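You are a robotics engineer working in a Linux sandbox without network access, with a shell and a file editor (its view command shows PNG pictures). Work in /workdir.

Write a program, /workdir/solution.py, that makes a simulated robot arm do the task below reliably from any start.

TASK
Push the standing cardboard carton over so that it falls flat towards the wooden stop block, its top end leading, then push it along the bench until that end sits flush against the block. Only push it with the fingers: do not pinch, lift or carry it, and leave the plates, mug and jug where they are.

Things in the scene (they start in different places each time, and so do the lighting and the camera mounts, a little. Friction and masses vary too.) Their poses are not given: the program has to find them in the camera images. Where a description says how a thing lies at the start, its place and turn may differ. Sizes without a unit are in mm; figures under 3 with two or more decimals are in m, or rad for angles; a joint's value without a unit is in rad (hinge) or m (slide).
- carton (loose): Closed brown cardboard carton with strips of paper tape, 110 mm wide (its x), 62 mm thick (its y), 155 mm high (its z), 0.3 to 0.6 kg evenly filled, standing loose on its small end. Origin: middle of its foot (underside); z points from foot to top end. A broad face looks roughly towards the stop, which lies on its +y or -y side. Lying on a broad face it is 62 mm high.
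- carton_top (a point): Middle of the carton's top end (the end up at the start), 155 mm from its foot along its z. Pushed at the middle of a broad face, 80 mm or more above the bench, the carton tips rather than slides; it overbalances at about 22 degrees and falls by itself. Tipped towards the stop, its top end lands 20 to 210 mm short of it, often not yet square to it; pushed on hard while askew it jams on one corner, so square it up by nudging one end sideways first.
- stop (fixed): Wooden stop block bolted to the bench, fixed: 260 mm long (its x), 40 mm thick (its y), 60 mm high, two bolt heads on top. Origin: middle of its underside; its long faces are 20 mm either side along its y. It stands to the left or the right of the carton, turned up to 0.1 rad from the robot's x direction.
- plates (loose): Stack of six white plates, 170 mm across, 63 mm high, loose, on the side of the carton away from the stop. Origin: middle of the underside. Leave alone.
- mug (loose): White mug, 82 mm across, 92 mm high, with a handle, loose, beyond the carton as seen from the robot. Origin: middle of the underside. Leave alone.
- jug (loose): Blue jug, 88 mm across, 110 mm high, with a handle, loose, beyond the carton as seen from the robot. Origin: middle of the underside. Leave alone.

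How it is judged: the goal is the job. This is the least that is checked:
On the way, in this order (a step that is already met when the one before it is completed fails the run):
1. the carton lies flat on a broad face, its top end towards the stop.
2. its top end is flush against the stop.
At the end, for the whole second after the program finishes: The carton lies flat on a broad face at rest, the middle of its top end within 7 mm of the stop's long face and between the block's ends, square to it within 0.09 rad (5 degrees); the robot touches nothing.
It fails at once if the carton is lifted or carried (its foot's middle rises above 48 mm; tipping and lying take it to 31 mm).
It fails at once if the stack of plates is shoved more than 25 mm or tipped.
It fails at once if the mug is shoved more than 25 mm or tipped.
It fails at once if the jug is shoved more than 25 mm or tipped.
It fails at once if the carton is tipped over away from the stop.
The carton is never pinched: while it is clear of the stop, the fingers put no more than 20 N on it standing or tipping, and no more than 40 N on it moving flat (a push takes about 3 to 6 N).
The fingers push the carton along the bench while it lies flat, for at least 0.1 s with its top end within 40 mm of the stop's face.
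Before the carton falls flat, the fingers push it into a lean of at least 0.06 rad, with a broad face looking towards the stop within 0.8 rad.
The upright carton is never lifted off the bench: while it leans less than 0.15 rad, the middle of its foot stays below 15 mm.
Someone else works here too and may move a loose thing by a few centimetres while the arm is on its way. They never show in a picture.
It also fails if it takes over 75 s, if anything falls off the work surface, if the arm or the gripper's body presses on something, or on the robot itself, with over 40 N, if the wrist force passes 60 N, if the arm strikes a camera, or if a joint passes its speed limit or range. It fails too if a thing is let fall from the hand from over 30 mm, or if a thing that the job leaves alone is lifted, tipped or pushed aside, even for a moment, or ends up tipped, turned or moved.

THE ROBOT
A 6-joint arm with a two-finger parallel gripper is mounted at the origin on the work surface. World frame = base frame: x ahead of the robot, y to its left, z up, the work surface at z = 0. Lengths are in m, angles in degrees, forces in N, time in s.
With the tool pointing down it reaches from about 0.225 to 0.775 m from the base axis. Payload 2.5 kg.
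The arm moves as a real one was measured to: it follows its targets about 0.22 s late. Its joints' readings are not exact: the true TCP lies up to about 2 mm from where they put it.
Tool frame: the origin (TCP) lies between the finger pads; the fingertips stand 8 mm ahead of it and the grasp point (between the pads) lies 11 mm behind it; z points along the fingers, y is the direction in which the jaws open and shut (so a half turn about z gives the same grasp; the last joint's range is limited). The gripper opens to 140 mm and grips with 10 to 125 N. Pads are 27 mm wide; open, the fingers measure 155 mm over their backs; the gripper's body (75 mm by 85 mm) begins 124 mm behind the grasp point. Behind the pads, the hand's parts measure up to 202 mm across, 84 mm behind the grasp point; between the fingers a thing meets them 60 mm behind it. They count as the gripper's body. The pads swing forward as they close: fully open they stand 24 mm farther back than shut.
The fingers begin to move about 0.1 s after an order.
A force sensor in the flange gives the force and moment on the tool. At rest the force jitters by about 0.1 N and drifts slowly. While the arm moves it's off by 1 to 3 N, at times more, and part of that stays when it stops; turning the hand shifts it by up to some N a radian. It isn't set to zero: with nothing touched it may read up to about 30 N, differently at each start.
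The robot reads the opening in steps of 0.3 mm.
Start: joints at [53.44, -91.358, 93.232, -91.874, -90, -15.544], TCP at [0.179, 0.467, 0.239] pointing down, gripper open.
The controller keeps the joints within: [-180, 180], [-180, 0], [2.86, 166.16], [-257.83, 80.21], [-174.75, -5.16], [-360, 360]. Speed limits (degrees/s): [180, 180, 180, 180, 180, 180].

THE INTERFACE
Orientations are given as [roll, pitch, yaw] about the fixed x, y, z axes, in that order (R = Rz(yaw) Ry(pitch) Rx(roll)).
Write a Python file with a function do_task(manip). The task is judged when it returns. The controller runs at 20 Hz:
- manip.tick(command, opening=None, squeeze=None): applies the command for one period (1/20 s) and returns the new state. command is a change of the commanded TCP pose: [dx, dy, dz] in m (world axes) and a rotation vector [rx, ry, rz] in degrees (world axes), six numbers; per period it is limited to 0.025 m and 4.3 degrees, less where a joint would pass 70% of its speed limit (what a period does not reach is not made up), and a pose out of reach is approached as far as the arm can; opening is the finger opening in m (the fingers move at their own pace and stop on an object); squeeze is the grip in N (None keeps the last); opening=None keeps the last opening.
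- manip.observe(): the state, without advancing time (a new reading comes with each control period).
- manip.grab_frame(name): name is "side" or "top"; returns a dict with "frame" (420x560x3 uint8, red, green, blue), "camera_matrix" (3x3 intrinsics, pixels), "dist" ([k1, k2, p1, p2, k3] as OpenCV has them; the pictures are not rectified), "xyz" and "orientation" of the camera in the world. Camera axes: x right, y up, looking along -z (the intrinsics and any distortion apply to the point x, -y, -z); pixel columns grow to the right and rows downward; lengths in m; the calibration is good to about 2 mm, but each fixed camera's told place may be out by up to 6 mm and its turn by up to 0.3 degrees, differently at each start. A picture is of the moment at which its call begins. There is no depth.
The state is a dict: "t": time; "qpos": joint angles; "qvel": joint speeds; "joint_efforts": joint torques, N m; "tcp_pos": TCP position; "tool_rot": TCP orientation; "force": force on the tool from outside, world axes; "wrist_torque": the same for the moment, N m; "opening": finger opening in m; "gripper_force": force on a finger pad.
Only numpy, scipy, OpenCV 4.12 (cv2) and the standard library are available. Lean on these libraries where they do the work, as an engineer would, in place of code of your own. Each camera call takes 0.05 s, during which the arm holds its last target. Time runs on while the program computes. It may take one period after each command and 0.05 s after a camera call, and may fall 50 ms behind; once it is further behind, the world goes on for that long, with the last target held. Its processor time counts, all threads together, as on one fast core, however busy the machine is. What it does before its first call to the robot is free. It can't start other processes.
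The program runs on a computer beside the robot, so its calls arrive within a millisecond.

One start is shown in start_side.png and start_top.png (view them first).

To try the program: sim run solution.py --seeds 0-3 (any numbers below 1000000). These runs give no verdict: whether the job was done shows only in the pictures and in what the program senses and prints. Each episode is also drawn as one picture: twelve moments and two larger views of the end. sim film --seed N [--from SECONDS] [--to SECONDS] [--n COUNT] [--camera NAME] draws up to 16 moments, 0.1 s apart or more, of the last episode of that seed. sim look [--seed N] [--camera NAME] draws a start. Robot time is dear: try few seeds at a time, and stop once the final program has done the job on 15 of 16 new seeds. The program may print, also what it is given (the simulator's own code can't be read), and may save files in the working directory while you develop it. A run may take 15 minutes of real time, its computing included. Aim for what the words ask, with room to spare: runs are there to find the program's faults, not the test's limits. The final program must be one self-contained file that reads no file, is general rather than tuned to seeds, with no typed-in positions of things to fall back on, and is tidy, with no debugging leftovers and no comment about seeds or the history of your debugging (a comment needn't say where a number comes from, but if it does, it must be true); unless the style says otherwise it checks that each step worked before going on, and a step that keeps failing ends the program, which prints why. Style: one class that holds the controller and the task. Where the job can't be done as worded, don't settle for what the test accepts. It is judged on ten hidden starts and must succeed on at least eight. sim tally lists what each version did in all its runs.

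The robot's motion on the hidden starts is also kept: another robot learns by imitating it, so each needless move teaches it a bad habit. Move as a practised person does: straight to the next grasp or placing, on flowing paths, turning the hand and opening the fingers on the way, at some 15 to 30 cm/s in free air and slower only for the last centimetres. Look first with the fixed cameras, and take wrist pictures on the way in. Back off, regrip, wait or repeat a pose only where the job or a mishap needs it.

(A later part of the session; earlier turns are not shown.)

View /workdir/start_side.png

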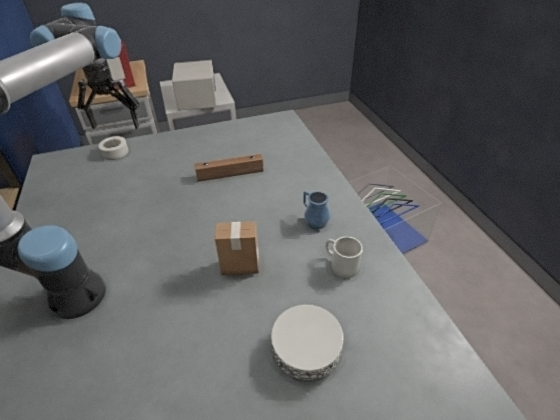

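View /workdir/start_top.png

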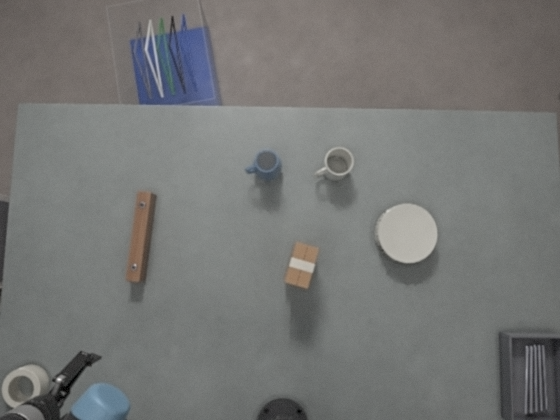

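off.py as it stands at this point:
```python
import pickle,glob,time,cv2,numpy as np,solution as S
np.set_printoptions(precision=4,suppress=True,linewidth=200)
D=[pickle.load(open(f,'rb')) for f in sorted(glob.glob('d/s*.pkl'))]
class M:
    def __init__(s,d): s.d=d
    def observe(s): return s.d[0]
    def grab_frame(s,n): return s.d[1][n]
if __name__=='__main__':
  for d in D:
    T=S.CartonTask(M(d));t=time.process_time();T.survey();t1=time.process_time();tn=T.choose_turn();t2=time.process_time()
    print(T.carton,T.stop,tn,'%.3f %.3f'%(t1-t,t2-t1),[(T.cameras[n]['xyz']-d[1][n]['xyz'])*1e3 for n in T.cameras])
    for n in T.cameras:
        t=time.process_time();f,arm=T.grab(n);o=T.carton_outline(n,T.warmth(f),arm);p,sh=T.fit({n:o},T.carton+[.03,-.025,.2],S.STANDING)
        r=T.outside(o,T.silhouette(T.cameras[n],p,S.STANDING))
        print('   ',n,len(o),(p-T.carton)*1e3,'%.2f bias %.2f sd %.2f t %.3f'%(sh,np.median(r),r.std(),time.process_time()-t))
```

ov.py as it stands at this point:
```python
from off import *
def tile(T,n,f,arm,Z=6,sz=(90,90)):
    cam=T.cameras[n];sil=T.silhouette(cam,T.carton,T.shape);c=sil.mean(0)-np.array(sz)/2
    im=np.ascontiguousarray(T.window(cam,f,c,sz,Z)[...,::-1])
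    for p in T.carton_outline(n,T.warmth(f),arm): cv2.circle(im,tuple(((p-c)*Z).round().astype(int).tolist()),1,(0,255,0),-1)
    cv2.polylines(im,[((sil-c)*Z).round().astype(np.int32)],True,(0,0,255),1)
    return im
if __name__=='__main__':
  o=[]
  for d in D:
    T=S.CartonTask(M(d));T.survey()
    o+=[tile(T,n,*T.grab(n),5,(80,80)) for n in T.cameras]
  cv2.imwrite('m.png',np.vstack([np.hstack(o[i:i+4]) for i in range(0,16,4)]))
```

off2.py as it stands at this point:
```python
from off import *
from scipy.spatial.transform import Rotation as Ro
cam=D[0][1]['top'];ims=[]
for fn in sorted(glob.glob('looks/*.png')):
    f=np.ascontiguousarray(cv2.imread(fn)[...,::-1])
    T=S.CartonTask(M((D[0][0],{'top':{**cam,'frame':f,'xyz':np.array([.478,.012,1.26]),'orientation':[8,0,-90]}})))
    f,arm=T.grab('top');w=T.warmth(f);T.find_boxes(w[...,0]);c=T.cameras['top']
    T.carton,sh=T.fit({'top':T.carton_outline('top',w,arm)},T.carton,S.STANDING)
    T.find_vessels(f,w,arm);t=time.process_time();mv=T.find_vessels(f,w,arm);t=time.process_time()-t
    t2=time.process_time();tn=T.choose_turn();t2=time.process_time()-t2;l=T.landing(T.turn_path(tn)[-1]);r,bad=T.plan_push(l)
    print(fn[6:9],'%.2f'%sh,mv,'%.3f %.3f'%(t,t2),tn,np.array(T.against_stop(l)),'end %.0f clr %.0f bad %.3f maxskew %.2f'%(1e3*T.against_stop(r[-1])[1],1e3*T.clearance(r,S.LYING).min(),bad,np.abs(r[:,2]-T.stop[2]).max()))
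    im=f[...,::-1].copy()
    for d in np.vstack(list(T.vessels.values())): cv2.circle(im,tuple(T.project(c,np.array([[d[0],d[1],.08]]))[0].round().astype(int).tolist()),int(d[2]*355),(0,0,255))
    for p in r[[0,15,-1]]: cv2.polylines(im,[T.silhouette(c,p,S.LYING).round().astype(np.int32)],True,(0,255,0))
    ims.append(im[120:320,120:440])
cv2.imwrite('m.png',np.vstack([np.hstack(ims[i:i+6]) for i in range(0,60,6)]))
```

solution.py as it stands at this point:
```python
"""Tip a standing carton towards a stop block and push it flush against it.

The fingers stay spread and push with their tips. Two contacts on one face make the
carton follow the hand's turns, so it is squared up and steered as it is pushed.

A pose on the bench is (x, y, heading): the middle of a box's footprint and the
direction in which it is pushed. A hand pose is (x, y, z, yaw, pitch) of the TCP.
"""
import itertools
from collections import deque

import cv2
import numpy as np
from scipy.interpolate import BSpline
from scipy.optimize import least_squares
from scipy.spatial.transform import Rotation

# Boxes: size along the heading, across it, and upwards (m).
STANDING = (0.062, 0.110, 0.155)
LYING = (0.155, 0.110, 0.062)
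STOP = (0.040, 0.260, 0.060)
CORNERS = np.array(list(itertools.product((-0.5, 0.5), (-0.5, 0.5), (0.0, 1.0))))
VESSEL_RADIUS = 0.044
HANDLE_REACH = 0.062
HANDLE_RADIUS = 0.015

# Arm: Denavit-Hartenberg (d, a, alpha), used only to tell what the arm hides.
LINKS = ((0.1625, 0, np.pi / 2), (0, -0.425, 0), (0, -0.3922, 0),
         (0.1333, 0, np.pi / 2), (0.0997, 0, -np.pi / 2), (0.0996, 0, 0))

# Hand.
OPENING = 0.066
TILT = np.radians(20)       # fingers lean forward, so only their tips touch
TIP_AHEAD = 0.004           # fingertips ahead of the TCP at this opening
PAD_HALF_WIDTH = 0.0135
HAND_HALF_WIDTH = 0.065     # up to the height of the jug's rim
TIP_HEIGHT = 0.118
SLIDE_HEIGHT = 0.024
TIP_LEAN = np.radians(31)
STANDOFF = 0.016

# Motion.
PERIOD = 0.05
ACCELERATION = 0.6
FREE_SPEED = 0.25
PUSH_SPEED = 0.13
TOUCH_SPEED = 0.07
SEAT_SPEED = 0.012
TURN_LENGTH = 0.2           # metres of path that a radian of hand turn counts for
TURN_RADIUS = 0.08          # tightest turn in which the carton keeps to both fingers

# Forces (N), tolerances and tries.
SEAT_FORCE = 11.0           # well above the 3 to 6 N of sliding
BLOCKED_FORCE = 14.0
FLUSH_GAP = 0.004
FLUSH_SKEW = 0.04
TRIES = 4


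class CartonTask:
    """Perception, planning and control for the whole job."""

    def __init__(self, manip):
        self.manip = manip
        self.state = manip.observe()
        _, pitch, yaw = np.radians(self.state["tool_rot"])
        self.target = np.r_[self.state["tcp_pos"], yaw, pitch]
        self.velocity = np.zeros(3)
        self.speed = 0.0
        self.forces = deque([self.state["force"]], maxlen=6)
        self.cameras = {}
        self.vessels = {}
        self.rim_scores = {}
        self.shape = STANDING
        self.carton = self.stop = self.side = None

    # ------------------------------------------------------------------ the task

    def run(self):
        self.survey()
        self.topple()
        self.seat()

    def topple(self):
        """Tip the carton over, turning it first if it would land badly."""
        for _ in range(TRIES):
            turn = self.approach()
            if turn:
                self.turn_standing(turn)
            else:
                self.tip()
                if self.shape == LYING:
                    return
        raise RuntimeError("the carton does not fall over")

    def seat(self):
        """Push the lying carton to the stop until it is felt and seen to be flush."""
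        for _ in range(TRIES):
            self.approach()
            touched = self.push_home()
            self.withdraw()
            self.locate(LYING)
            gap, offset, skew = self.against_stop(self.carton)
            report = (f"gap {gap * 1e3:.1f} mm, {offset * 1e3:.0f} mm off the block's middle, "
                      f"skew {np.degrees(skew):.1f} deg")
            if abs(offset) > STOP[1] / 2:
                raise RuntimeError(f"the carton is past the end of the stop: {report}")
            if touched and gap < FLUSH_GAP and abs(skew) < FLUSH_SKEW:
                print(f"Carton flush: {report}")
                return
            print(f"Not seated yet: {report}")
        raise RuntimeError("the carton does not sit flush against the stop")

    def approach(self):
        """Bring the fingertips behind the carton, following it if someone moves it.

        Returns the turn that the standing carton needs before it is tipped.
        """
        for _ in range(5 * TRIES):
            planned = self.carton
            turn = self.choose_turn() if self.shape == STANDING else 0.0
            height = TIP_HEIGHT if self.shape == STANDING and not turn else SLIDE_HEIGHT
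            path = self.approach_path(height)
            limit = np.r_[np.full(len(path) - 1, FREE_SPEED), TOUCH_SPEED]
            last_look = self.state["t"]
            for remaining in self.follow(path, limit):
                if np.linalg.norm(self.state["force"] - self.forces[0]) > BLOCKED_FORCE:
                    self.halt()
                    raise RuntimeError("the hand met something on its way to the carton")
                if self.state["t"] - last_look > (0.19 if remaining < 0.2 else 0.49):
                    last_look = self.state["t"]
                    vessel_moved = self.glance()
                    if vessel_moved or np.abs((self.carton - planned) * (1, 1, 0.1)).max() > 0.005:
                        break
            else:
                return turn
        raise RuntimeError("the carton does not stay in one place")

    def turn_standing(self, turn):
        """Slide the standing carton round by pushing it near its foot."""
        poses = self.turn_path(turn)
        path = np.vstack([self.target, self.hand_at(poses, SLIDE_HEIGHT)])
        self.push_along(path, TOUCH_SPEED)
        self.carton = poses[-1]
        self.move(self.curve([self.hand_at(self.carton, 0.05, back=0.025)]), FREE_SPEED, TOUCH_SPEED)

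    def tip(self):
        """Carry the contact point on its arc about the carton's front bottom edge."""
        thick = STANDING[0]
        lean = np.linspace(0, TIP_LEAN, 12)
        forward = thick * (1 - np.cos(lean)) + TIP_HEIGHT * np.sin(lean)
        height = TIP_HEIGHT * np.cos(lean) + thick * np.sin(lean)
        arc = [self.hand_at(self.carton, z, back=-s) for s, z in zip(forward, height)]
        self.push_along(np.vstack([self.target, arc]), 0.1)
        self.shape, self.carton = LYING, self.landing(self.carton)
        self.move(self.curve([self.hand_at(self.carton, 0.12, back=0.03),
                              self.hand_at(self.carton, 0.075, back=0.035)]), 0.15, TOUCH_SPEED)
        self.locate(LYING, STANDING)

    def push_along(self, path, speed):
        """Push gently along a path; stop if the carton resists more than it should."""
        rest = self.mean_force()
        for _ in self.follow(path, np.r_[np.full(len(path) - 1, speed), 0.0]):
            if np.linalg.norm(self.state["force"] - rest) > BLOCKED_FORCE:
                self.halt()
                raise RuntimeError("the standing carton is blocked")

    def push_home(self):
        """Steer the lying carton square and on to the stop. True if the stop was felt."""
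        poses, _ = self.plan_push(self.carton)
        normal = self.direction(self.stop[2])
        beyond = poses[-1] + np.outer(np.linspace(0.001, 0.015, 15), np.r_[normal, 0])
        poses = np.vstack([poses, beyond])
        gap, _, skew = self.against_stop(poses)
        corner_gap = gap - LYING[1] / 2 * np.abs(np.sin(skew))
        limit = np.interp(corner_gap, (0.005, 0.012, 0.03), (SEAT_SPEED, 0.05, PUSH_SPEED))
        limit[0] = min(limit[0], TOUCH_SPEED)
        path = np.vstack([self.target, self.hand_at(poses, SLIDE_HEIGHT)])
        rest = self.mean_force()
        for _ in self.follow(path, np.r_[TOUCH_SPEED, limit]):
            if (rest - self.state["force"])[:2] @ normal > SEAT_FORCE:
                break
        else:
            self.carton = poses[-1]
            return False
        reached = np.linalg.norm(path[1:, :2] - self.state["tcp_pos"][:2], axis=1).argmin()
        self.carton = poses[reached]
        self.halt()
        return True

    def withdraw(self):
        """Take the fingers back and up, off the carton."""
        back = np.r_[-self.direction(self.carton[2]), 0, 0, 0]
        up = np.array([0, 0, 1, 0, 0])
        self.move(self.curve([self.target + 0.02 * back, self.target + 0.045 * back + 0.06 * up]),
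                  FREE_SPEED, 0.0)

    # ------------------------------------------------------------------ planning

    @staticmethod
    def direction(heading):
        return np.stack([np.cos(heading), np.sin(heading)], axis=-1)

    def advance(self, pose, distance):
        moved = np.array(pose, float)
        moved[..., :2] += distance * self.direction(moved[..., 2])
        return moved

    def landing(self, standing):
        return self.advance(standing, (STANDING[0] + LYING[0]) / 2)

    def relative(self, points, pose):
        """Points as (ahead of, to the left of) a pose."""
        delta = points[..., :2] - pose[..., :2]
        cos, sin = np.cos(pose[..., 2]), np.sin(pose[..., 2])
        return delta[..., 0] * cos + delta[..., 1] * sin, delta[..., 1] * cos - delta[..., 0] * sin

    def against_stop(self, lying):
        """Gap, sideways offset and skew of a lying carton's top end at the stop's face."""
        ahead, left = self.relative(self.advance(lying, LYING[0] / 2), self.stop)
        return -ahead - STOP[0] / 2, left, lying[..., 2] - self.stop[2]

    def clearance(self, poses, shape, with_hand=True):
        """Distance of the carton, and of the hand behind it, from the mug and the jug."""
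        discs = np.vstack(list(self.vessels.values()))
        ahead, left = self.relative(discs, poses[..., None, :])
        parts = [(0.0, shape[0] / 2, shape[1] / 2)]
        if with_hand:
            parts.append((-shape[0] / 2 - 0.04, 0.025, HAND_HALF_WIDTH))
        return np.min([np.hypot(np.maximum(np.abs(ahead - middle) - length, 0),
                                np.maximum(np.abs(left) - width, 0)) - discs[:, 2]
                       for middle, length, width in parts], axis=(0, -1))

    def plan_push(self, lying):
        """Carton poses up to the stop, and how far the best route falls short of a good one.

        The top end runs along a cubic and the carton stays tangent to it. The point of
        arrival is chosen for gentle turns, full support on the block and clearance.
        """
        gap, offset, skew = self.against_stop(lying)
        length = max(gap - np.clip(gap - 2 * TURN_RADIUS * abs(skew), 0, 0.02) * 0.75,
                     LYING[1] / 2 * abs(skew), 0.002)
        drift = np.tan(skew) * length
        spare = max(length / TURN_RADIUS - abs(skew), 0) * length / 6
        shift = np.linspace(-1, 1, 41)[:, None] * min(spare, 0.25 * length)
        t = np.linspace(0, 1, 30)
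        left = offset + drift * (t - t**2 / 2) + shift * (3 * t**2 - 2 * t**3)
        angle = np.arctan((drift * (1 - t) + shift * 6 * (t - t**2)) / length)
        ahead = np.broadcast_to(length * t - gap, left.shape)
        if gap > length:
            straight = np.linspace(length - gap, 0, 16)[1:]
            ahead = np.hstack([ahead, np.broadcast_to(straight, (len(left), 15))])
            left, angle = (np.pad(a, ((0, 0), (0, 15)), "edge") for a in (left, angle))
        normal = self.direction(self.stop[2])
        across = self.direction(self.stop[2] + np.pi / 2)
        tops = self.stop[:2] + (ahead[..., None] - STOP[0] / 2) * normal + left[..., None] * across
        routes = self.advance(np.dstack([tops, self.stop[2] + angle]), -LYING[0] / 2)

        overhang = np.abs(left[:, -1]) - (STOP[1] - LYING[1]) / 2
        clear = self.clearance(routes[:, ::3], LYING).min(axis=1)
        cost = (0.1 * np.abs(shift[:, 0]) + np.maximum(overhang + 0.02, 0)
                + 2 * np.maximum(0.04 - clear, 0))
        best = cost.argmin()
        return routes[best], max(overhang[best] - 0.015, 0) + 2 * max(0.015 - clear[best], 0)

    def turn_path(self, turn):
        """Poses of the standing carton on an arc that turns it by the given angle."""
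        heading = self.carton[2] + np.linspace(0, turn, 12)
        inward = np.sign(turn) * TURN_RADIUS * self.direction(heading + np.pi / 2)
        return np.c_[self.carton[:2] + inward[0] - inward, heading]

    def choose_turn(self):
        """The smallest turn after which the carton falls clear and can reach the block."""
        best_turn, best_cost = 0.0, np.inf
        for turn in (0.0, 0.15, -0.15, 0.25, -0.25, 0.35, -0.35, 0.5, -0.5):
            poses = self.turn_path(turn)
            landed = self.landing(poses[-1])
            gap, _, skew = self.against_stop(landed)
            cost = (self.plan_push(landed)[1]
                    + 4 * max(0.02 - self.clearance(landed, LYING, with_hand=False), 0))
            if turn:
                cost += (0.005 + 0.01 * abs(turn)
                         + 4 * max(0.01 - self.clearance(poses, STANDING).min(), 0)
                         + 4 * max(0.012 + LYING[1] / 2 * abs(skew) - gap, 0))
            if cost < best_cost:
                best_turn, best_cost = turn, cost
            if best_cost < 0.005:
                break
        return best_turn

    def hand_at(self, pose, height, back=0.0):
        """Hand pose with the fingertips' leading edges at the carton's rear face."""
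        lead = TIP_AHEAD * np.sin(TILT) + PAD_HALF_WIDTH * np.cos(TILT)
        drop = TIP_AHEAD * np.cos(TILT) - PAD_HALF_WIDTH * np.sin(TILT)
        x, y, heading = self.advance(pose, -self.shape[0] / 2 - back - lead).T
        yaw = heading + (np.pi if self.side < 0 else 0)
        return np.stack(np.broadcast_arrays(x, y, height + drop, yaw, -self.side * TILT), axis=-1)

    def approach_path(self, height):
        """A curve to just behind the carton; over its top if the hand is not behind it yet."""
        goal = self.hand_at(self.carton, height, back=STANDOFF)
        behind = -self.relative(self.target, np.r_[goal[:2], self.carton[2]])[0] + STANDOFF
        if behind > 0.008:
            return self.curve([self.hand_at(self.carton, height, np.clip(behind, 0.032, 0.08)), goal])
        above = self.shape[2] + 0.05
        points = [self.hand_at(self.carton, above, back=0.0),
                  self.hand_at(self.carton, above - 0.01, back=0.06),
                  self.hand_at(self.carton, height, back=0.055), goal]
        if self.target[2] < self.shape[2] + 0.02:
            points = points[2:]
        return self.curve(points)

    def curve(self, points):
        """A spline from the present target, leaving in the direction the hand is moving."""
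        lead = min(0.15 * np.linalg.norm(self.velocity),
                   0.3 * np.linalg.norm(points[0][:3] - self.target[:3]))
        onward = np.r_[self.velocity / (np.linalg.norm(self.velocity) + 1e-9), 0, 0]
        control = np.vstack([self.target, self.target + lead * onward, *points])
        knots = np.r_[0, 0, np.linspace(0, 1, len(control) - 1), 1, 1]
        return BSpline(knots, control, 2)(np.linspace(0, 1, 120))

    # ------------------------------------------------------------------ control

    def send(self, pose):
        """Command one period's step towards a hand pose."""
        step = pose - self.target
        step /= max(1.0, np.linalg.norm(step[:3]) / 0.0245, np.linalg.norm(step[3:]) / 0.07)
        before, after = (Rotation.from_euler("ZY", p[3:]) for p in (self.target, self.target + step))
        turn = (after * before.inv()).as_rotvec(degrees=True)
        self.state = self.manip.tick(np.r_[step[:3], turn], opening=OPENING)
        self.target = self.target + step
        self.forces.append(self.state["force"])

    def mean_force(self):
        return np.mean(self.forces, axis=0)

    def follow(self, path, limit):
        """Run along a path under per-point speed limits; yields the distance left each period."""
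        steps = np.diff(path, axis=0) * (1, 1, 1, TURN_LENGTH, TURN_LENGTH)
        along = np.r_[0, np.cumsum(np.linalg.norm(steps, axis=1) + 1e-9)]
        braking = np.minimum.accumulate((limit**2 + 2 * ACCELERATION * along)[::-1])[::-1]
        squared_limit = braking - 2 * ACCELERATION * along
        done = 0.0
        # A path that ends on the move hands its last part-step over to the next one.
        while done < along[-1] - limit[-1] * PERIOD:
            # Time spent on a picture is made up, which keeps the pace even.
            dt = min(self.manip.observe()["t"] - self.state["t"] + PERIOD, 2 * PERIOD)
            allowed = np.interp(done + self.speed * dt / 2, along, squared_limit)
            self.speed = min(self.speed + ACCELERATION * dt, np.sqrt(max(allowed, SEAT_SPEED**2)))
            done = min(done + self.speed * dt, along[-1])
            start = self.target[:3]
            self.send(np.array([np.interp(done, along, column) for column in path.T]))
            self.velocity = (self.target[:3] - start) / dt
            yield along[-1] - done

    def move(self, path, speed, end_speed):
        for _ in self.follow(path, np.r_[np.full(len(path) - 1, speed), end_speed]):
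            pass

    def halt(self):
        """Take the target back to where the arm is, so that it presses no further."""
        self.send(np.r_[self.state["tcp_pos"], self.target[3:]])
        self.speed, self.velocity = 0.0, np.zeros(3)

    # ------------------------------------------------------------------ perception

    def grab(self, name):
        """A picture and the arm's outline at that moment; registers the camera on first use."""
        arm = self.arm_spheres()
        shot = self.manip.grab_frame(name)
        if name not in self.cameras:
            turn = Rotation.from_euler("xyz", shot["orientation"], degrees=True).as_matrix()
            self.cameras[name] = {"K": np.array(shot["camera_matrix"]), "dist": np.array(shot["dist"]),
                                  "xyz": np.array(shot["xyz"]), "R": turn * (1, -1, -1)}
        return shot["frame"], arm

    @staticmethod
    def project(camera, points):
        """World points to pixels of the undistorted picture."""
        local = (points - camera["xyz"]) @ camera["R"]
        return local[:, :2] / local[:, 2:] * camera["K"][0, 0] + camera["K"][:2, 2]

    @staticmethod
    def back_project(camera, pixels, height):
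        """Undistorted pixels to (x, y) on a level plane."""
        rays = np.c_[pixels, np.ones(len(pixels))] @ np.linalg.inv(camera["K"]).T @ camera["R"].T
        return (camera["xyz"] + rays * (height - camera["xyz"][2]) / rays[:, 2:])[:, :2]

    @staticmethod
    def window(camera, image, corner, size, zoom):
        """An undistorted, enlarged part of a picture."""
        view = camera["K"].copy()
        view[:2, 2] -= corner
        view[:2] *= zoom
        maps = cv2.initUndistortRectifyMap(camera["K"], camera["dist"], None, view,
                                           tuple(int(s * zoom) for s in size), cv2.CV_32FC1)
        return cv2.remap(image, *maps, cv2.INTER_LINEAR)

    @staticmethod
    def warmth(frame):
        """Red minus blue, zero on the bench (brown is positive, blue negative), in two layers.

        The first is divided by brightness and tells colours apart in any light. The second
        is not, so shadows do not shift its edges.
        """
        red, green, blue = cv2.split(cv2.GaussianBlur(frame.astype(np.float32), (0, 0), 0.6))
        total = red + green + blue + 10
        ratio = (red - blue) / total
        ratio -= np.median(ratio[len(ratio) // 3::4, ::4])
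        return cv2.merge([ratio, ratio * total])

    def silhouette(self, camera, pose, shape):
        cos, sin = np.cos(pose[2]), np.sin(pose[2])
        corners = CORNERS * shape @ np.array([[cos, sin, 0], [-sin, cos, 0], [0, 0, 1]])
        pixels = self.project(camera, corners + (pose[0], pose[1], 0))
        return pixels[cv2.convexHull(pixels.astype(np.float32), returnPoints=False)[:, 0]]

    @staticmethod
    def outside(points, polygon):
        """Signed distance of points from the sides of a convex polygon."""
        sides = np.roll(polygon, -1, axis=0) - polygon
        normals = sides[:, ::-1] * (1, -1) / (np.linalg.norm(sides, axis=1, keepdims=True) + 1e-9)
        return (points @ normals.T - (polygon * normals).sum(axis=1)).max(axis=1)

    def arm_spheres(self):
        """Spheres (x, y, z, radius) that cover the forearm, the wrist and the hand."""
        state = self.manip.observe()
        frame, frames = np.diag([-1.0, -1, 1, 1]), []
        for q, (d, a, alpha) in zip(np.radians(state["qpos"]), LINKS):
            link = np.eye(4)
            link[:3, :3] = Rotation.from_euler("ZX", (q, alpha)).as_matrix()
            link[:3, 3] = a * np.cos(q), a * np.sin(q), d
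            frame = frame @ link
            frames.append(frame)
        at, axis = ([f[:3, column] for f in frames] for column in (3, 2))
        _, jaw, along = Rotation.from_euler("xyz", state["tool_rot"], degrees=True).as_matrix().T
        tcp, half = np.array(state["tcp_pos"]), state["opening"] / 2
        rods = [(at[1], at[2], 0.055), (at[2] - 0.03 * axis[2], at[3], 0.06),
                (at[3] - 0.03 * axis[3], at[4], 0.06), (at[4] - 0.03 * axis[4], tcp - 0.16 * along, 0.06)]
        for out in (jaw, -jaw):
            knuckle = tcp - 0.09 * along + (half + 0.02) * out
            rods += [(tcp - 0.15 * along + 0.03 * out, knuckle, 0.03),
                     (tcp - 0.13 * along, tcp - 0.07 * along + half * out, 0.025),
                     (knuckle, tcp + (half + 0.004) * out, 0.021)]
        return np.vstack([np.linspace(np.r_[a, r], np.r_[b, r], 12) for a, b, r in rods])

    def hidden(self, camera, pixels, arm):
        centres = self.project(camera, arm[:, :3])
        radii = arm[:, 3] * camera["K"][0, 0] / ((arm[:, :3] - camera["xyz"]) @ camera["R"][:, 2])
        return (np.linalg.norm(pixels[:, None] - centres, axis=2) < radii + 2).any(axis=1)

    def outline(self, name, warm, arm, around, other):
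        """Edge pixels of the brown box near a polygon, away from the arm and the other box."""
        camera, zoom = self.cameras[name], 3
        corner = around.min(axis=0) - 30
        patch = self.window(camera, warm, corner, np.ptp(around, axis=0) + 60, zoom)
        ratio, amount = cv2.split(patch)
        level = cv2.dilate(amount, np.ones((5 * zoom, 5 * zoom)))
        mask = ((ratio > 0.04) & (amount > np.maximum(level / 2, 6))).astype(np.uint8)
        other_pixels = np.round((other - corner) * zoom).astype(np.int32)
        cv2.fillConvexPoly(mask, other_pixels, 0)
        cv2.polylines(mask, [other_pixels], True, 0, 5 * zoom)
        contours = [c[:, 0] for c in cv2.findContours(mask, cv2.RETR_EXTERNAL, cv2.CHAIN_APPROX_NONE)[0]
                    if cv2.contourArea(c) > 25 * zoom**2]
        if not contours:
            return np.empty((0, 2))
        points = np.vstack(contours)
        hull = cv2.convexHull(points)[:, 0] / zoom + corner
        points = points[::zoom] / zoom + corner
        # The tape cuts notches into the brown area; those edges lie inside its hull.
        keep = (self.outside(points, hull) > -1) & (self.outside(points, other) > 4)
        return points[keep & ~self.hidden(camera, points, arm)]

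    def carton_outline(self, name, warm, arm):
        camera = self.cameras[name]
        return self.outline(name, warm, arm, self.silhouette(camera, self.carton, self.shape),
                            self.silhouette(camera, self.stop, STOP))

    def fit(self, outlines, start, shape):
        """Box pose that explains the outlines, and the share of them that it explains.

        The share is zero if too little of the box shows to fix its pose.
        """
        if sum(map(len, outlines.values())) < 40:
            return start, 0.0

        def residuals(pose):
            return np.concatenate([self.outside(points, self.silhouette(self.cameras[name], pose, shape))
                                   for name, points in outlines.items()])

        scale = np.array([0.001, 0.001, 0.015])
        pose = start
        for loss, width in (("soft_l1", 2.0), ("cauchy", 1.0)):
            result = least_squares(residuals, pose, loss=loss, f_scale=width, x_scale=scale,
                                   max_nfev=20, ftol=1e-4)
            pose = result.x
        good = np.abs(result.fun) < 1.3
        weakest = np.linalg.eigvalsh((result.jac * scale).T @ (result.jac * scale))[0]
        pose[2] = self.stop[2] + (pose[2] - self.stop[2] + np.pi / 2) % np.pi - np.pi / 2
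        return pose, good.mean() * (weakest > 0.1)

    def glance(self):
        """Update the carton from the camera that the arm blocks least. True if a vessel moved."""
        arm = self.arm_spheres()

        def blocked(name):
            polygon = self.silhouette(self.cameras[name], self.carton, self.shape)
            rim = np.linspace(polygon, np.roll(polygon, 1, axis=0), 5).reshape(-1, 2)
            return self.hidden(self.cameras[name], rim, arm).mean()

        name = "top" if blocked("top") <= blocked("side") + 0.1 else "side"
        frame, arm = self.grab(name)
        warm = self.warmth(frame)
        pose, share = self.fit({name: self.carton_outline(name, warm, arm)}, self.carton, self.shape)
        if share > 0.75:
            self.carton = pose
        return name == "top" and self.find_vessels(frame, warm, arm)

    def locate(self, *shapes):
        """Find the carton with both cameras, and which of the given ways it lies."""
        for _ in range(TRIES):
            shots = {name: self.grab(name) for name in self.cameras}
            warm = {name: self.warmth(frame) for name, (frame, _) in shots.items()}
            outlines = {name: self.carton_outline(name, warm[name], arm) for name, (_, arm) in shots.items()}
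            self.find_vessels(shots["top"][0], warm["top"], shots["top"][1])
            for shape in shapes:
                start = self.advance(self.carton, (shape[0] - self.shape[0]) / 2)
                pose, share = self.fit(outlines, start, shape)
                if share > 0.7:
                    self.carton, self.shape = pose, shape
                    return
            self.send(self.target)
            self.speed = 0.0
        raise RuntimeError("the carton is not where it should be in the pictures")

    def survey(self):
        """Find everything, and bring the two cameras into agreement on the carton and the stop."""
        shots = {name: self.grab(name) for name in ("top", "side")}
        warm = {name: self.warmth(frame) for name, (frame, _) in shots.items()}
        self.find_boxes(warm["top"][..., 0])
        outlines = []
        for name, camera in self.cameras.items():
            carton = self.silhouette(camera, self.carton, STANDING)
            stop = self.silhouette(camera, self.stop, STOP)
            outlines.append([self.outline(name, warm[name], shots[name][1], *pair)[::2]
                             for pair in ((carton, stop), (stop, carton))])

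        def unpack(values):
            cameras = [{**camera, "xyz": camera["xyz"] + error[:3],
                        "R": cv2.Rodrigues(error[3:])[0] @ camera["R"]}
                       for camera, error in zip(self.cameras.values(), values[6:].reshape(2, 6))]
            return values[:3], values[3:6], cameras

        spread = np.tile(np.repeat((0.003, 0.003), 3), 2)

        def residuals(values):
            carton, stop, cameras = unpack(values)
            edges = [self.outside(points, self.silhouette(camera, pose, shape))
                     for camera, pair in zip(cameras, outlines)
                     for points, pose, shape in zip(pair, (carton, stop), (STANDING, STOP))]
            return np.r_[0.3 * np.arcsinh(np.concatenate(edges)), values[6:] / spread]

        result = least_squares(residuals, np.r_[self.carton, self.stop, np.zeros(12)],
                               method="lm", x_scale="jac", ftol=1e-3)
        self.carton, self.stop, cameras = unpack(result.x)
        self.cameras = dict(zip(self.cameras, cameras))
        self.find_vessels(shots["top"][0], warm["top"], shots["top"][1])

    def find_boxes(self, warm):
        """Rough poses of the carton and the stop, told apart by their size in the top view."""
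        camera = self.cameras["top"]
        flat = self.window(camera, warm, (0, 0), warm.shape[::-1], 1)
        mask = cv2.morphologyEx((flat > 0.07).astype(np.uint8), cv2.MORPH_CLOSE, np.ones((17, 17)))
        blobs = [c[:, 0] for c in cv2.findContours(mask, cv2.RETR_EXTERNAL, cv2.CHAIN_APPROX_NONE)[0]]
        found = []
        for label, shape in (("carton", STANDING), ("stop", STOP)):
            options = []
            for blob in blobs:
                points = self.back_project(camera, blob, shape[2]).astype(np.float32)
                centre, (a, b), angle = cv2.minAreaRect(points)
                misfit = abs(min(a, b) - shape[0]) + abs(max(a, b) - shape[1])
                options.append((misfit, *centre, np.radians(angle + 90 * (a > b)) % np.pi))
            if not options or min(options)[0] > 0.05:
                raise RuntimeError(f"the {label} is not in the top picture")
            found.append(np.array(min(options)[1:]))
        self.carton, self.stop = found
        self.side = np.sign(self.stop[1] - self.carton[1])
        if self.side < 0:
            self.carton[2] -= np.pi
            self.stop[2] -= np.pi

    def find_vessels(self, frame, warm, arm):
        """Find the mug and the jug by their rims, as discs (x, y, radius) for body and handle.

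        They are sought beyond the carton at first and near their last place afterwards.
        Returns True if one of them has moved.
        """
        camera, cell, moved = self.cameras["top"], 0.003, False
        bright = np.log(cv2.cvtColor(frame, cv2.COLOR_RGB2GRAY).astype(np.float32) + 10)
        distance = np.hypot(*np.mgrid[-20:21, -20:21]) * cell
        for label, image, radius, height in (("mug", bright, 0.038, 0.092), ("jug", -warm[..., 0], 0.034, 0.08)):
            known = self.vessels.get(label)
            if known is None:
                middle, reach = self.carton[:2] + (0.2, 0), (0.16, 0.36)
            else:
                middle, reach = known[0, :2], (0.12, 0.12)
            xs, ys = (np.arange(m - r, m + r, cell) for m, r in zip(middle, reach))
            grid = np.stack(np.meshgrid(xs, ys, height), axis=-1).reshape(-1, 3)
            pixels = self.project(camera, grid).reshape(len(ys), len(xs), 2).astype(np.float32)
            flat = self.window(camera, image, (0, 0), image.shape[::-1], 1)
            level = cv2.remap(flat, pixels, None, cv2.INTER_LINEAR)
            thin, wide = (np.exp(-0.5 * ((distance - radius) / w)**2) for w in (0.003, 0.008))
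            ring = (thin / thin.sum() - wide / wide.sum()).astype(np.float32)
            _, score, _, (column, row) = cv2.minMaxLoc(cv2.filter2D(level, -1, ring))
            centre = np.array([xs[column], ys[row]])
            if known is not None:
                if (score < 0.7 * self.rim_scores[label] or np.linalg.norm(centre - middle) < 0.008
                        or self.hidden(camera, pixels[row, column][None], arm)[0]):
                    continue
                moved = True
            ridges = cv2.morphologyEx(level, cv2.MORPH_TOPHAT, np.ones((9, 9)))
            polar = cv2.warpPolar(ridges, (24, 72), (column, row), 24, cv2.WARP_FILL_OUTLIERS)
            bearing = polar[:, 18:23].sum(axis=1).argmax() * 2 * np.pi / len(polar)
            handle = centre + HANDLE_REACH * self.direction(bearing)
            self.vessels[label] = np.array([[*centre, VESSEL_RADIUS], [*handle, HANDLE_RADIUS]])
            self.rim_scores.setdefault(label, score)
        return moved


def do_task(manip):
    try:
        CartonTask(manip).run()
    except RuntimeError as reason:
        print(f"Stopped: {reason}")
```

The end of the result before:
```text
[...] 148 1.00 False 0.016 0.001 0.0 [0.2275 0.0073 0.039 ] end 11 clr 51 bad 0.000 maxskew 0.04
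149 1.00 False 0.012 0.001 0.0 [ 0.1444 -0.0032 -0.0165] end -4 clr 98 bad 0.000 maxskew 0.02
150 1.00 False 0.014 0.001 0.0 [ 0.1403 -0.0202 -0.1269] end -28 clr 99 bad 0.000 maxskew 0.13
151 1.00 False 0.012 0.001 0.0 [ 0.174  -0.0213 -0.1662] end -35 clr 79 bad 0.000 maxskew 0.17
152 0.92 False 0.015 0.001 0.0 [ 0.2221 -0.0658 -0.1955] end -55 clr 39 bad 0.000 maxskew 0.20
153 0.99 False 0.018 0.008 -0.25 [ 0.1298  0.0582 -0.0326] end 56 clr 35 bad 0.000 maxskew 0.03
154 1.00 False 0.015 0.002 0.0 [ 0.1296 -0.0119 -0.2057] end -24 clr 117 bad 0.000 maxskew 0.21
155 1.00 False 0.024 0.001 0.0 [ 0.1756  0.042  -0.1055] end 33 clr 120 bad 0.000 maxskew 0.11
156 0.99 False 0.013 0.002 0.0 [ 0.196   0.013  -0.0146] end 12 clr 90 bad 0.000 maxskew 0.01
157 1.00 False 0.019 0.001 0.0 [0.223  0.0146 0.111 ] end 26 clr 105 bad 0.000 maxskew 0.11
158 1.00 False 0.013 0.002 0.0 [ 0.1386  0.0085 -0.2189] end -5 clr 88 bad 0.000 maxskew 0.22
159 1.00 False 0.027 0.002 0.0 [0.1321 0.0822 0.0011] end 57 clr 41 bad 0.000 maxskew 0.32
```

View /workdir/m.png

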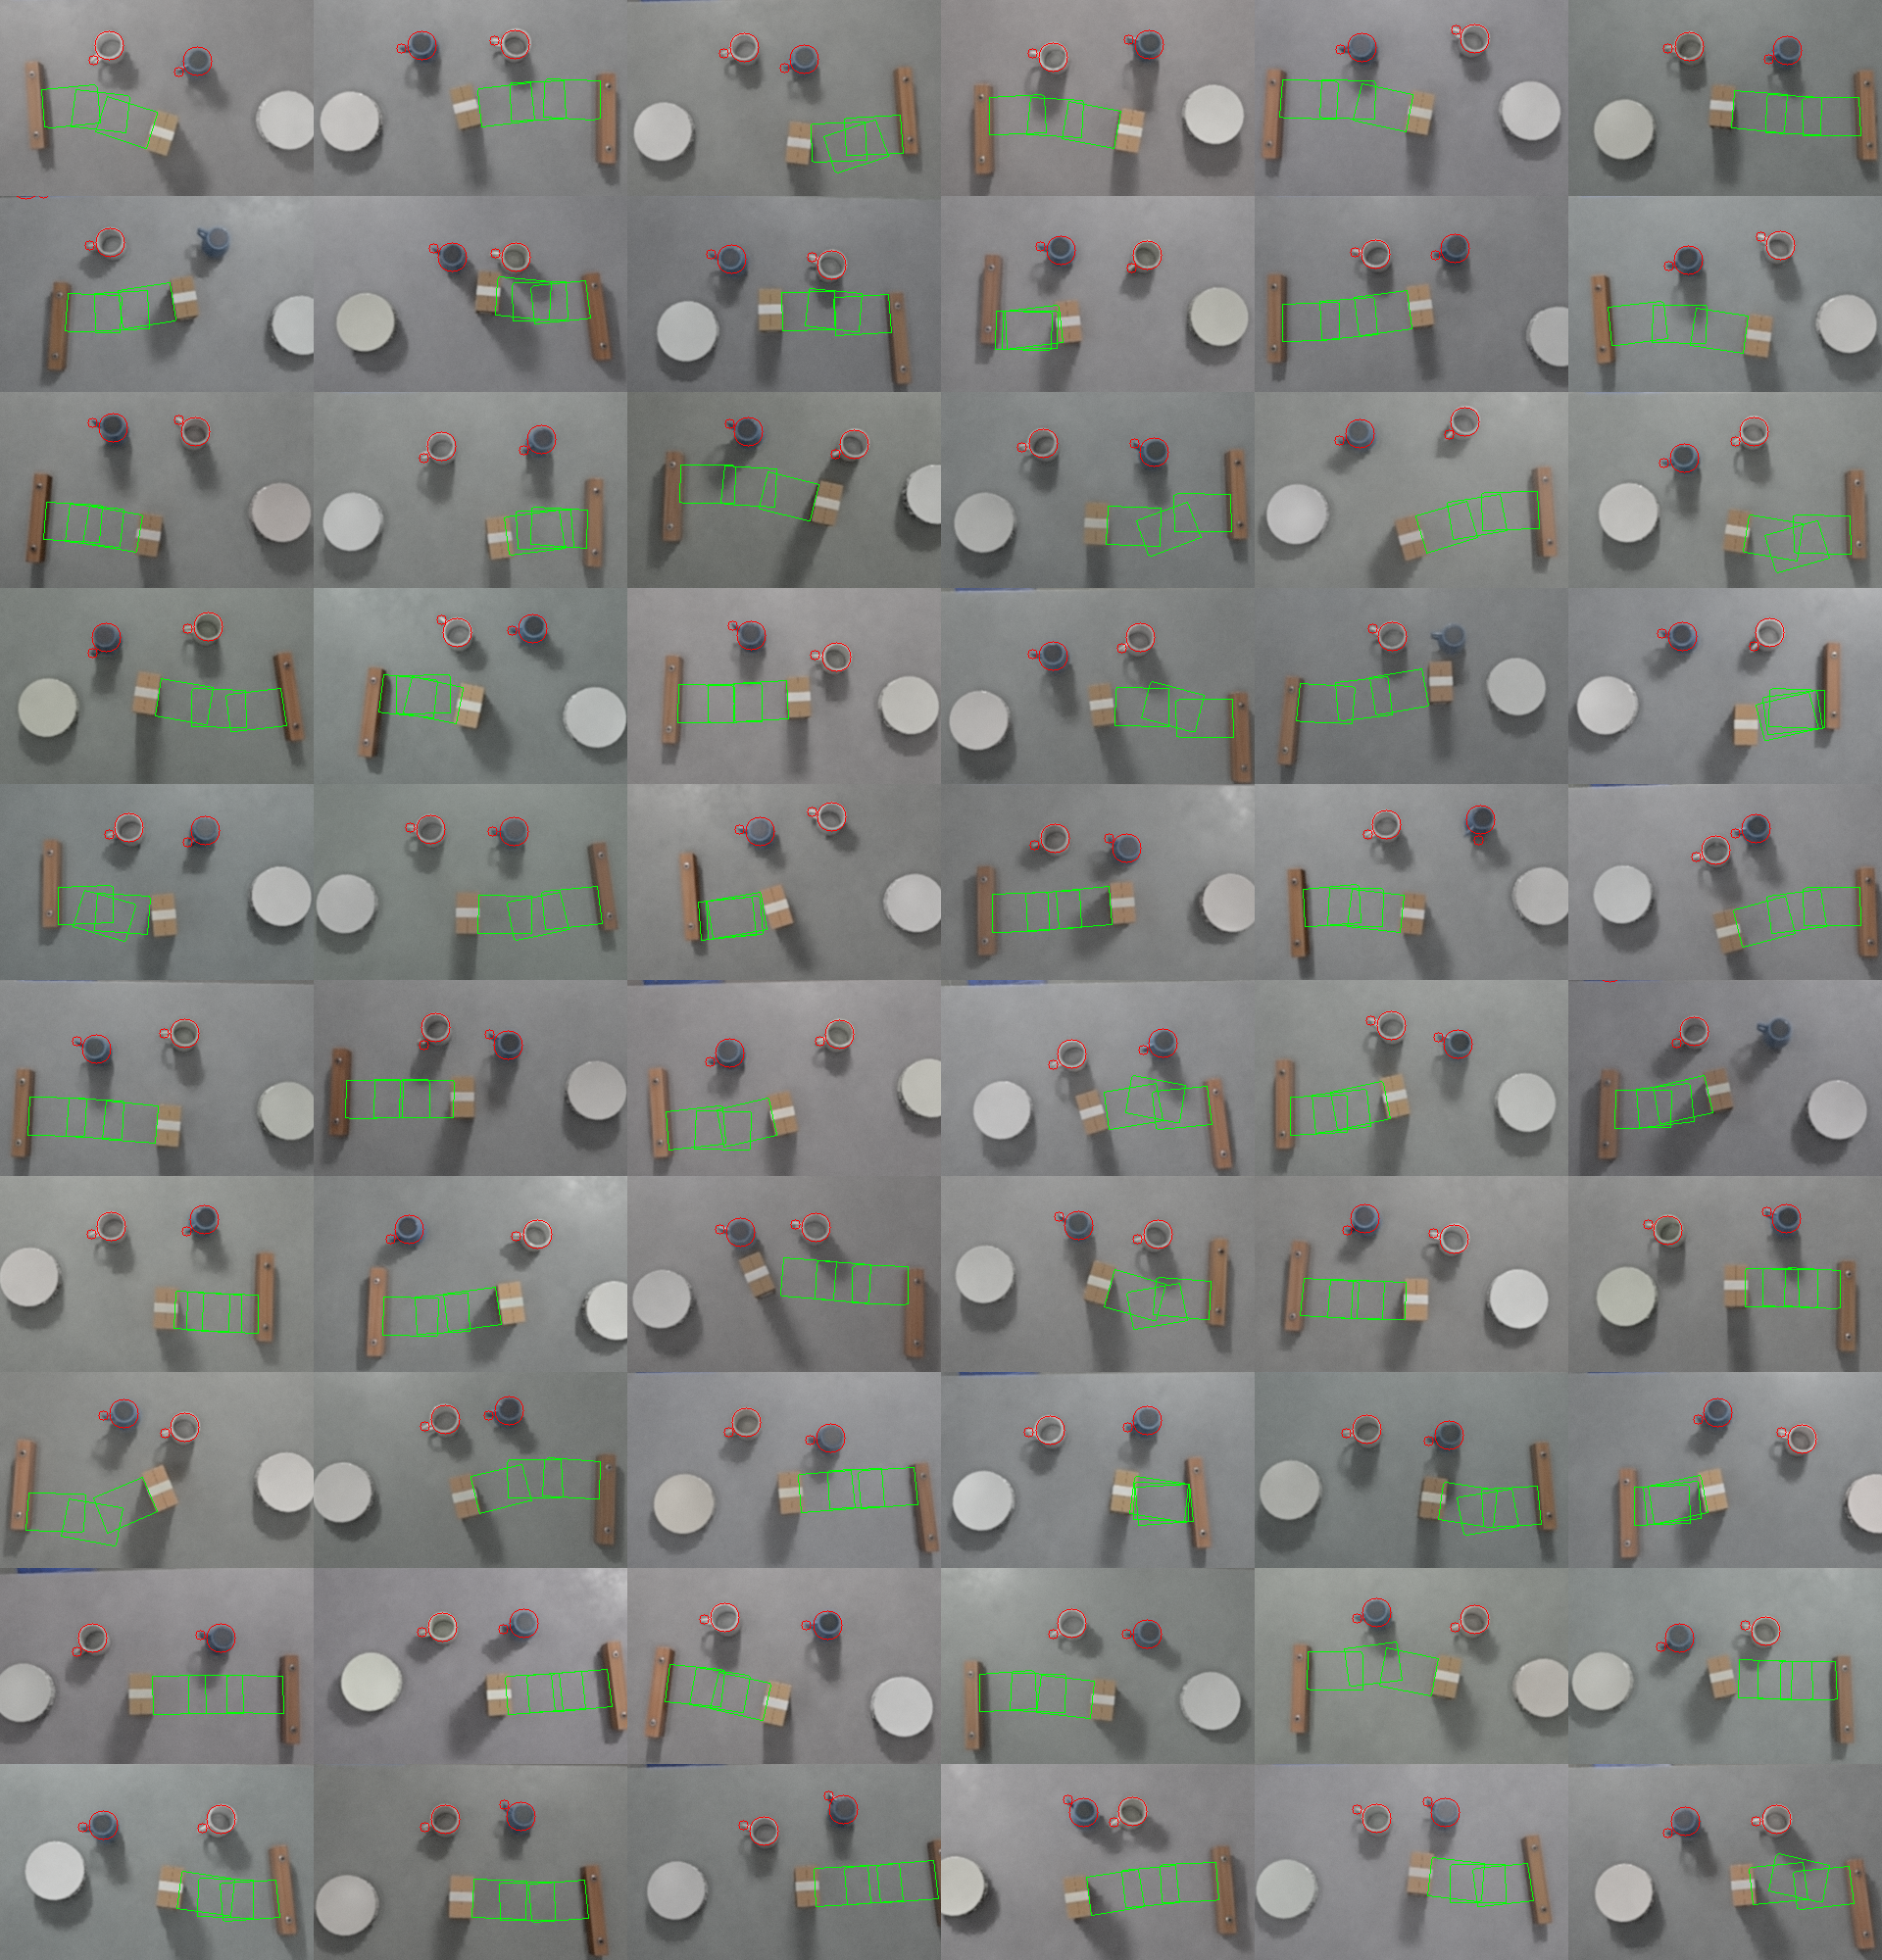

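```bash
cd /workdir; python3 - <<'E'
s=open('solution.py').read()
def rep(a,b):
    global s
    assert s.count(a)==1,a
    s=s.replace(a,b)
rep('''            if known is None:
                middle, reach = self.carton[:2] + (0.2, 0), (0.16, 0.36)
            else:
                middle, reach = known[0, :2], (0.12, 0.12)
            xs, ys = (np.arange(m - r, m + r, cell) for m, r in zip(middle, reach))
''','''            if known is None:
                low, high = self.carton[:2] - (0, 0.38), (REACH + 0.11, self.carton[1] + 0.38)
            else:
                low, high = known[0, :2] - 0.11, known[0, :2] + 0.11
            xs, ys = (np.arange(*span, cell) for span in zip(low, high))
''')
rep("np.linalg.norm(centre - middle)","np.linalg.norm(centre - known[0, :2])")
rep("\n\n# Hand.\n","\nREACH = 0.775\n\n# Hand.\n")
rep('''        cost = (0.1 * np.abs(shift[:, 0]) + np.maximum(overhang + 0.02, 0)
                + 2 * np.maximum(0.04 - clear, 0))
        best = cost.argmin()
        return routes[best], max(overhang[best] - 0.015, 0) + 2 * max(0.015 - clear[best], 0)
''','''        shortfall = np.maximum(overhang - 0.015, 0) + 2 * np.maximum(0.018 - clear, 0)
        best = np.argmin(3 * shortfall + 0.1 * np.abs(shift[:, 0])
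                         + np.maximum(overhang + 0.008, 0) + 2 * np.maximum(0.03 - clear, 0))
        return routes[best], shortfall[best]
''')
open('solution.py','w').write(s)
E
sed -i 's/^    im=f\[/    if sh<.93: big.append(tile(T,"top",f,arm))\n    im=f[/; s/^from off import \*/from ov import *\nbig=[]/' off2.py; echo "cv2.imwrite('m2.png',np.hstack(big[:4]))" >> off2.py; python3 off2.py | awk '$3=="True" || $6!="0.0" || $2<0.93'
```

View /workdir/m2.png

```text
102 1.00 False 0.021 0.010 0.15 [ 0.1046 -0.085  -0.0116] end -69 clr 128 bad 0.000 maxskew 0.26
106 0.91 False 0.015 0.002 0.0 [ 0.1582 -0.0556  0.1867] end -42 clr 88 bad 0.000 maxskew 0.19
107 0.79 False 0.021 0.010 0.0 [ 0.1107  0.0617 -0.1801] end 53 clr 15 bad 0.005 maxskew 0.18
112 1.00 True 0.021 0.008 -0.25 [ 0.1119 -0.0359 -0.3559] end -57 clr 30 bad 0.000 maxskew 0.36
122 0.80 False 0.017 0.002 0.0 [ 0.2262 -0.1152  0.074 ] end -89 clr 26 bad 0.000 maxskew 0.17
123 1.00 False 0.016 0.008 0.25 [ 0.0325 -0.0749  0.262 ] end -70 clr 95 bad 0.000 maxskew 0.26
124 1.00 False 0.023 0.013 -0.15 [ 0.1099  0.0889 -0.0963] end 67 clr 112 bad 0.000 maxskew 0.31
126 1.00 False 0.017 0.010 -0.15 [0.0312 0.074  0.0635] end 74 clr 122 bad 0.000 maxskew 0.06
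138 0.81 False 0.015 0.008 -0.5 [ 0.216   0.0853 -0.0418] end 69 clr 31 bad 0.000 maxskew 0.12
152 0.92 False 0.014 0.002 0.0 [ 0.2221 -0.0658 -0.1955] end -66 clr 39 bad 0.000 maxskew 0.20
153 0.99 False 0.013 0.007 -0.25 [ 0.1298  0.0582 -0.0326] end 56 clr 34 bad 0.000 maxskew 0.03
```

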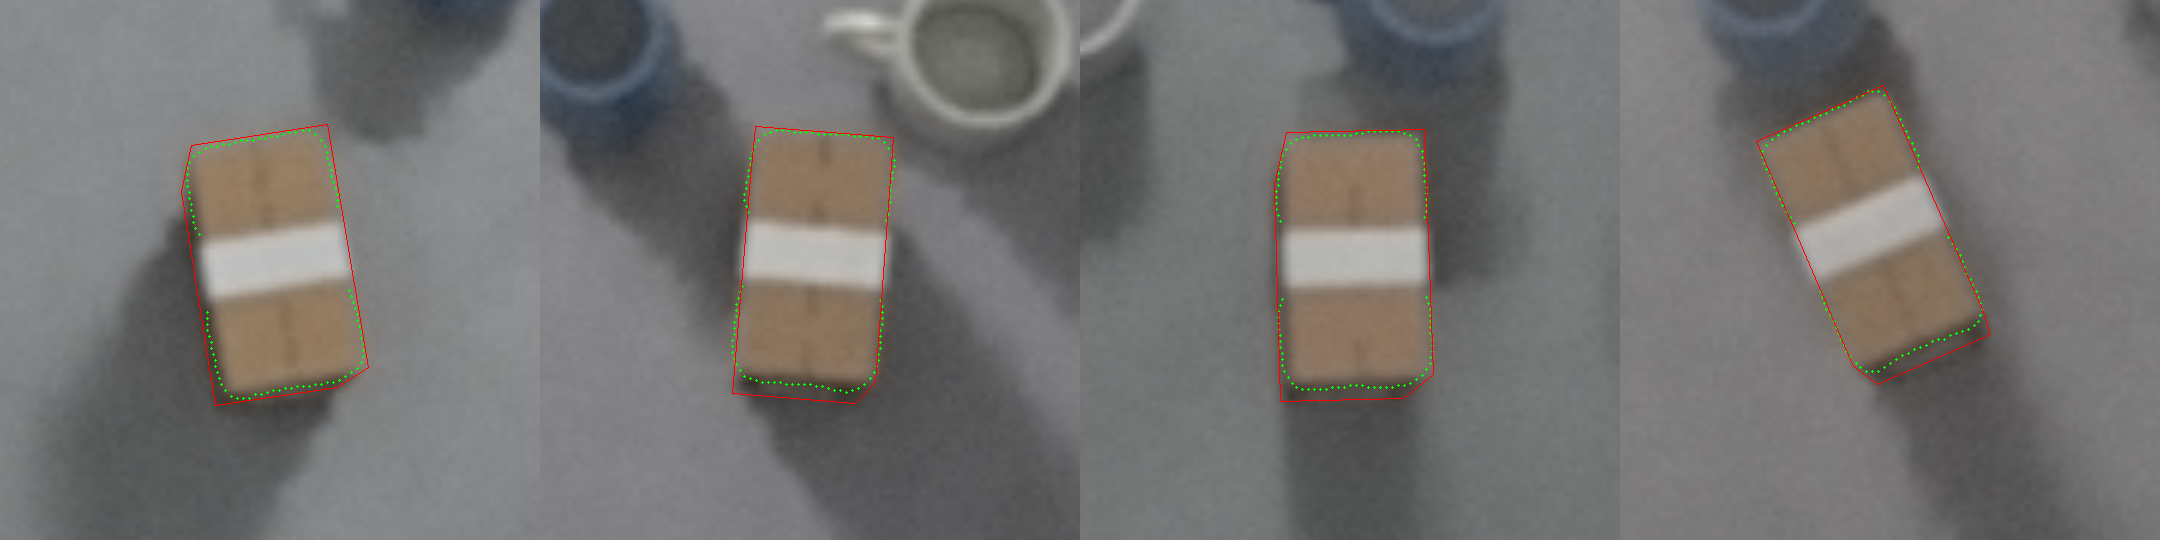

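```bash
cd /workdir; sed -i 's/^    T.find_vessels(f,w,arm);t=/    T.find_vessels(f,w,arm);print("V",fn[6:9],*[T.vessels[k][0,:2] for k in T.vessels],T.rim_scores);t=/' off2.py; python3 off2.py | grep ^V | cut -c1-120
```

```text
V 100 [0.7663 0.1562] [ 0.7183 -0.1018] {'mug': 0.10473103821277618, 'jug': 0.010435709729790688}
V 101 [ 0.7738 -0.1191] [0.7678 0.1569] {'mug': 0.10820548236370087, 'jug': 0.011763114482164383}
V 102 [0.7603 0.1352] [ 0.7273 -0.0418] {'mug': 0.111905038356781, 'jug': 0.012333239428699017}
V 103 [0.7308 0.1451] [ 0.7698 -0.1339] {'mug': 0.11539144068956375, 'jug': 0.011764547787606716}
V 104 [ 0.7869 -0.1712] [0.7629 0.1618] {'mug': 0.10850370675325394, 'jug': 0.011948507279157639}
V 105 [0.7641 0.1237] [ 0.7551 -0.1703] {'mug': 0.11347168684005737, 'jug': 0.013640918768942356}
V 106 [0.7676 0.1525] [ 0.7736 -0.1625] {'mug': 0.11403656005859375, 'jug': 0.011531480588018894}
V 107 [ 0.7193 -0.1161] [0.7223 0.0699] {'mug': 0.11462926864624023, 'jug': 0.01255230512470007}
V 108 [ 0.697  -0.1226] [0.712  0.1684] {'mug': 0.13027618825435638, 'jug': 0.014462471008300781}
V 109 [ 0.7259 -0.1287] [0.7439 0.1263] {'mug': 0.10449540615081787, 'jug': 0.013664341531693935}
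V 110 [0.7291 0.1194] [ 0.7471 -0.1116] {'mug': 0.13077041506767273, 'jug': 0.013311639428138733}
V 111 [ 0.7544 -0.1461] [0.7124 0.1239] {'mug': 0.11549556255340576, 'jug': 0.01335979625582695}
V 112 [ 0.7848 -0.0989] [0.5658 0.4171] {'mug': 0.10555031150579453, 'jug': 0.012111651711165905}
V 113 [0.739 0.104] [ 0.76  -0.193] {'mug': 0.11014854907989502, 'jug': 0.011038514785468578}
V 114 [ 0.7471 -0.1923] [0.7861 0.1227] {'mug': 0.09884106367826462, 'jug': 0.013860974460840225}
V 115 [0.7491 0.1793] [ 0.7221 -0.1507] {'mug': 0.10601726174354553, 'jug': 0.013541679829359055}
V 116 [ 0.817  -0.1443] [0.781  0.1707] {'mug': 0.06943626701831818, 'jug': 0.010522511787712574}
V 117 [ 0.7889 -0.0703] [0.7049 0.1367] {'mug': 0.10800366848707199, 'jug': 0.013956546783447266}
V 118 [ 0.787  -0.1355] [0.754  0.1645] {'mug': 0.11119739711284637, 'jug': 0.011712642386555672}
V 119 [0.7693 0.0535] [ 0.7843 -0.1685] {'mug': 0.12227427959442139, 'jug': 0.013433505780994892}
V 120 [ 0.6948 -0.1394] [0.7608 0.1126] {'mug': 0.11292975395917892, 'jug': 0.011200489476323128}
V 121 [ 0.754  -0.1078] [0.7    0.1472] {'mug': 0.11028767377138138, 'jug': 0.011233928613364697}
V 122 [0.7591 0.0726] [ 0.7561 -0.1044] {'mug': 0.11298957467079163, 'jug': 0.009335443377494812}
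V 123 [ 0.7684 -0.1155] [0.7564 0.1425] {'mug': 0.11297078430652618, 'jug': 0.0138722974807024}
V 124 [0.7718 0.097 ] [ 0.7658 -0.125 ] {'mug': 0.12362762540578842, 'jug': 0.012515107169747353}
V 125 [0.768  0.1351] [ 0.762  -0.1109] {'mug': 0.0994342565536499, 'jug': 0.009342062287032604}
V 126 [ 0.8058 -0.1244] [0.7608 0.0886] {'mug': 0.1351366937160492, 'jug': 0.012902401387691498}
V 127 [0.739  0.1438] [ 0.709  -0.0692] {'mug': 0.10663241893053055, 'jug': 0.01284023467451334}
V 128 [0.7815 0.0921] [ 0.7965 -0.1899] {'mug': 0.10454697906970978, 'jug': 0.012262120842933655}
V 129 [0.705  0.0436] [ 0.771  -0.0764] {'mug': 0.12236092984676361, 'jug': 0.013073748908936977}
V 130 [ 0.7449 -0.0656] [0.6969 0.1924] {'mug': 0.10974690318107605, 'jug': 0.013035543262958527}
V 131 [0.7624 0.1189] [ 0.7084 -0.0971] {'mug': 0.11453653126955032, 'jug': 0.013975110836327076}
V 132 [ 0.7442 -0.1468] [0.6842 0.1772] {'mug': 0.10919801890850067, 'jug': 0.01255841925740242}
V 133 [0.6815 0.0926] [ 0.7175 -0.1744] {'mug': 0.10358157008886337, 'jug': 0.011461267247796059}
V 134 [0.7653 0.0744] [ 0.7113 -0.1206] {'mug': 0.10470785200595856, 'jug': 0.010675009340047836}
V 135 [0.7533 0.1083] [ 0.7503 -0.1407] {'mug': 0.11098533123731613, 'jug': 0.010202490724623203}
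V 136 [0.7534 0.1479] [ 0.7744 -0.1221] {'mug': 0.09137149155139923, 'jug': 0.01285708136856556}
V 137 [ 0.7287 -0.1796] [0.7437 0.1984] {'mug': 0.12287876009941101, 'jug': 0.01475271862000227}
V 138 [ 0.7482 -0.0762] [0.7332 0.1458] {'mug': 0.10585571825504303, 'jug': 0.009584181010723114}
V 139 [ 0.7285 -0.1592] [0.7555 0.0748] {'mug': 0.11023882031440735, 'jug': 0.011696383357048035}
V 140 [ 0.7141 -0.112 ] [0.7771 0.152 ] {'mug': 0.11304937303066254, 'jug': 0.013632004149258137}
V 141 [0.7444 0.1824] [ 0.7744 -0.1656] {'mug': 0.1141110435128212, 'jug': 0.013362444005906582}
V 142 [ 0.7365 -0.0661] [0.7815 0.1109] {'mug': 0.10609709471464157, 'jug': 0.012325898744165897}
V 143 [0.7635 0.0926] [ 0.7875 -0.0964] {'mug': 0.10096475481987, 'jug': 0.010430702939629555}
V 144 [0.7521 0.128 ] [ 0.7071 -0.121 ] {'mug': 0.09537562727928162, 'jug': 0.00957520492374897}
V 145 [0.7284 0.1586] [ 0.7584 -0.1294] {'mug': 0.12301699817180634, 'jug': 0.012058905325829983}
V 146 [0.731  0.1462] [ 0.716  -0.0938] {'mug': 0.09557226300239563, 'jug': 0.009283908642828465}
V 147 [ 0.7045 -0.2105] [0.7825 0.0385] {'mug': 0.11511947214603424, 'jug': 0.012841918505728245}
V 148 [0.6919 0.2012] [ 0.6919 -0.1708] {'mug': 0.11644387990236282, 'jug': 0.01230642944574356}
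V 149 [0.7266 0.0968] [ 0.7356 -0.1432] {'mug': 0.13637231290340424, 'jug': 0.012782125733792782}
V 150 [0.7535 0.1924] [ 0.7355 -0.1106] {'mug': 0.11560510098934174, 'jug': 0.014943665824830532}
V 151 [0.7368 0.0905] [ 0.7068 -0.1315] {'mug': 0.11269265413284302, 'jug': 0.011632655747234821}
V 152 [ 0.7475 -0.1714] [0.7685 0.1196] {'mug': 0.10481996834278107, 'jug': 0.01310648676007986}
V 153 [ 0.7148 -0.1053] [0.6968 0.1497] {'mug': 0.10275662690401077, 'jug': 0.011536835692822933}
V 154 [ 0.7393 -0.1764] [0.7183 0.1746] {'mug': 0.12473262846469879, 'jug': 0.012850946746766567}
V 155 [0.7391 0.0918] [ 0.7481 -0.1362] {'mug': 0.12424565851688385, 'jug': 0.013139178045094013}
V 156 [0.7023 0.0728] [ 0.7653 -0.1582] {'mug': 0.13192087411880493, 'jug': 0.011759976856410503}
V 157 [ 0.7601 -0.0851] [0.7571 0.0559] {'mug': 0.11343292891979218, 'jug': 0.013686681166291237}
V 158 [0.7402 0.1178] [ 0.7582 -0.0832] {'mug': 0.09441592544317245, 'jug': 0.008874667808413506}
V 159 [ 0.739  -0.1377] [0.73   0.1353] {'mug': 0.12524427473545074, 'jug': 0.01187864225357771}
```

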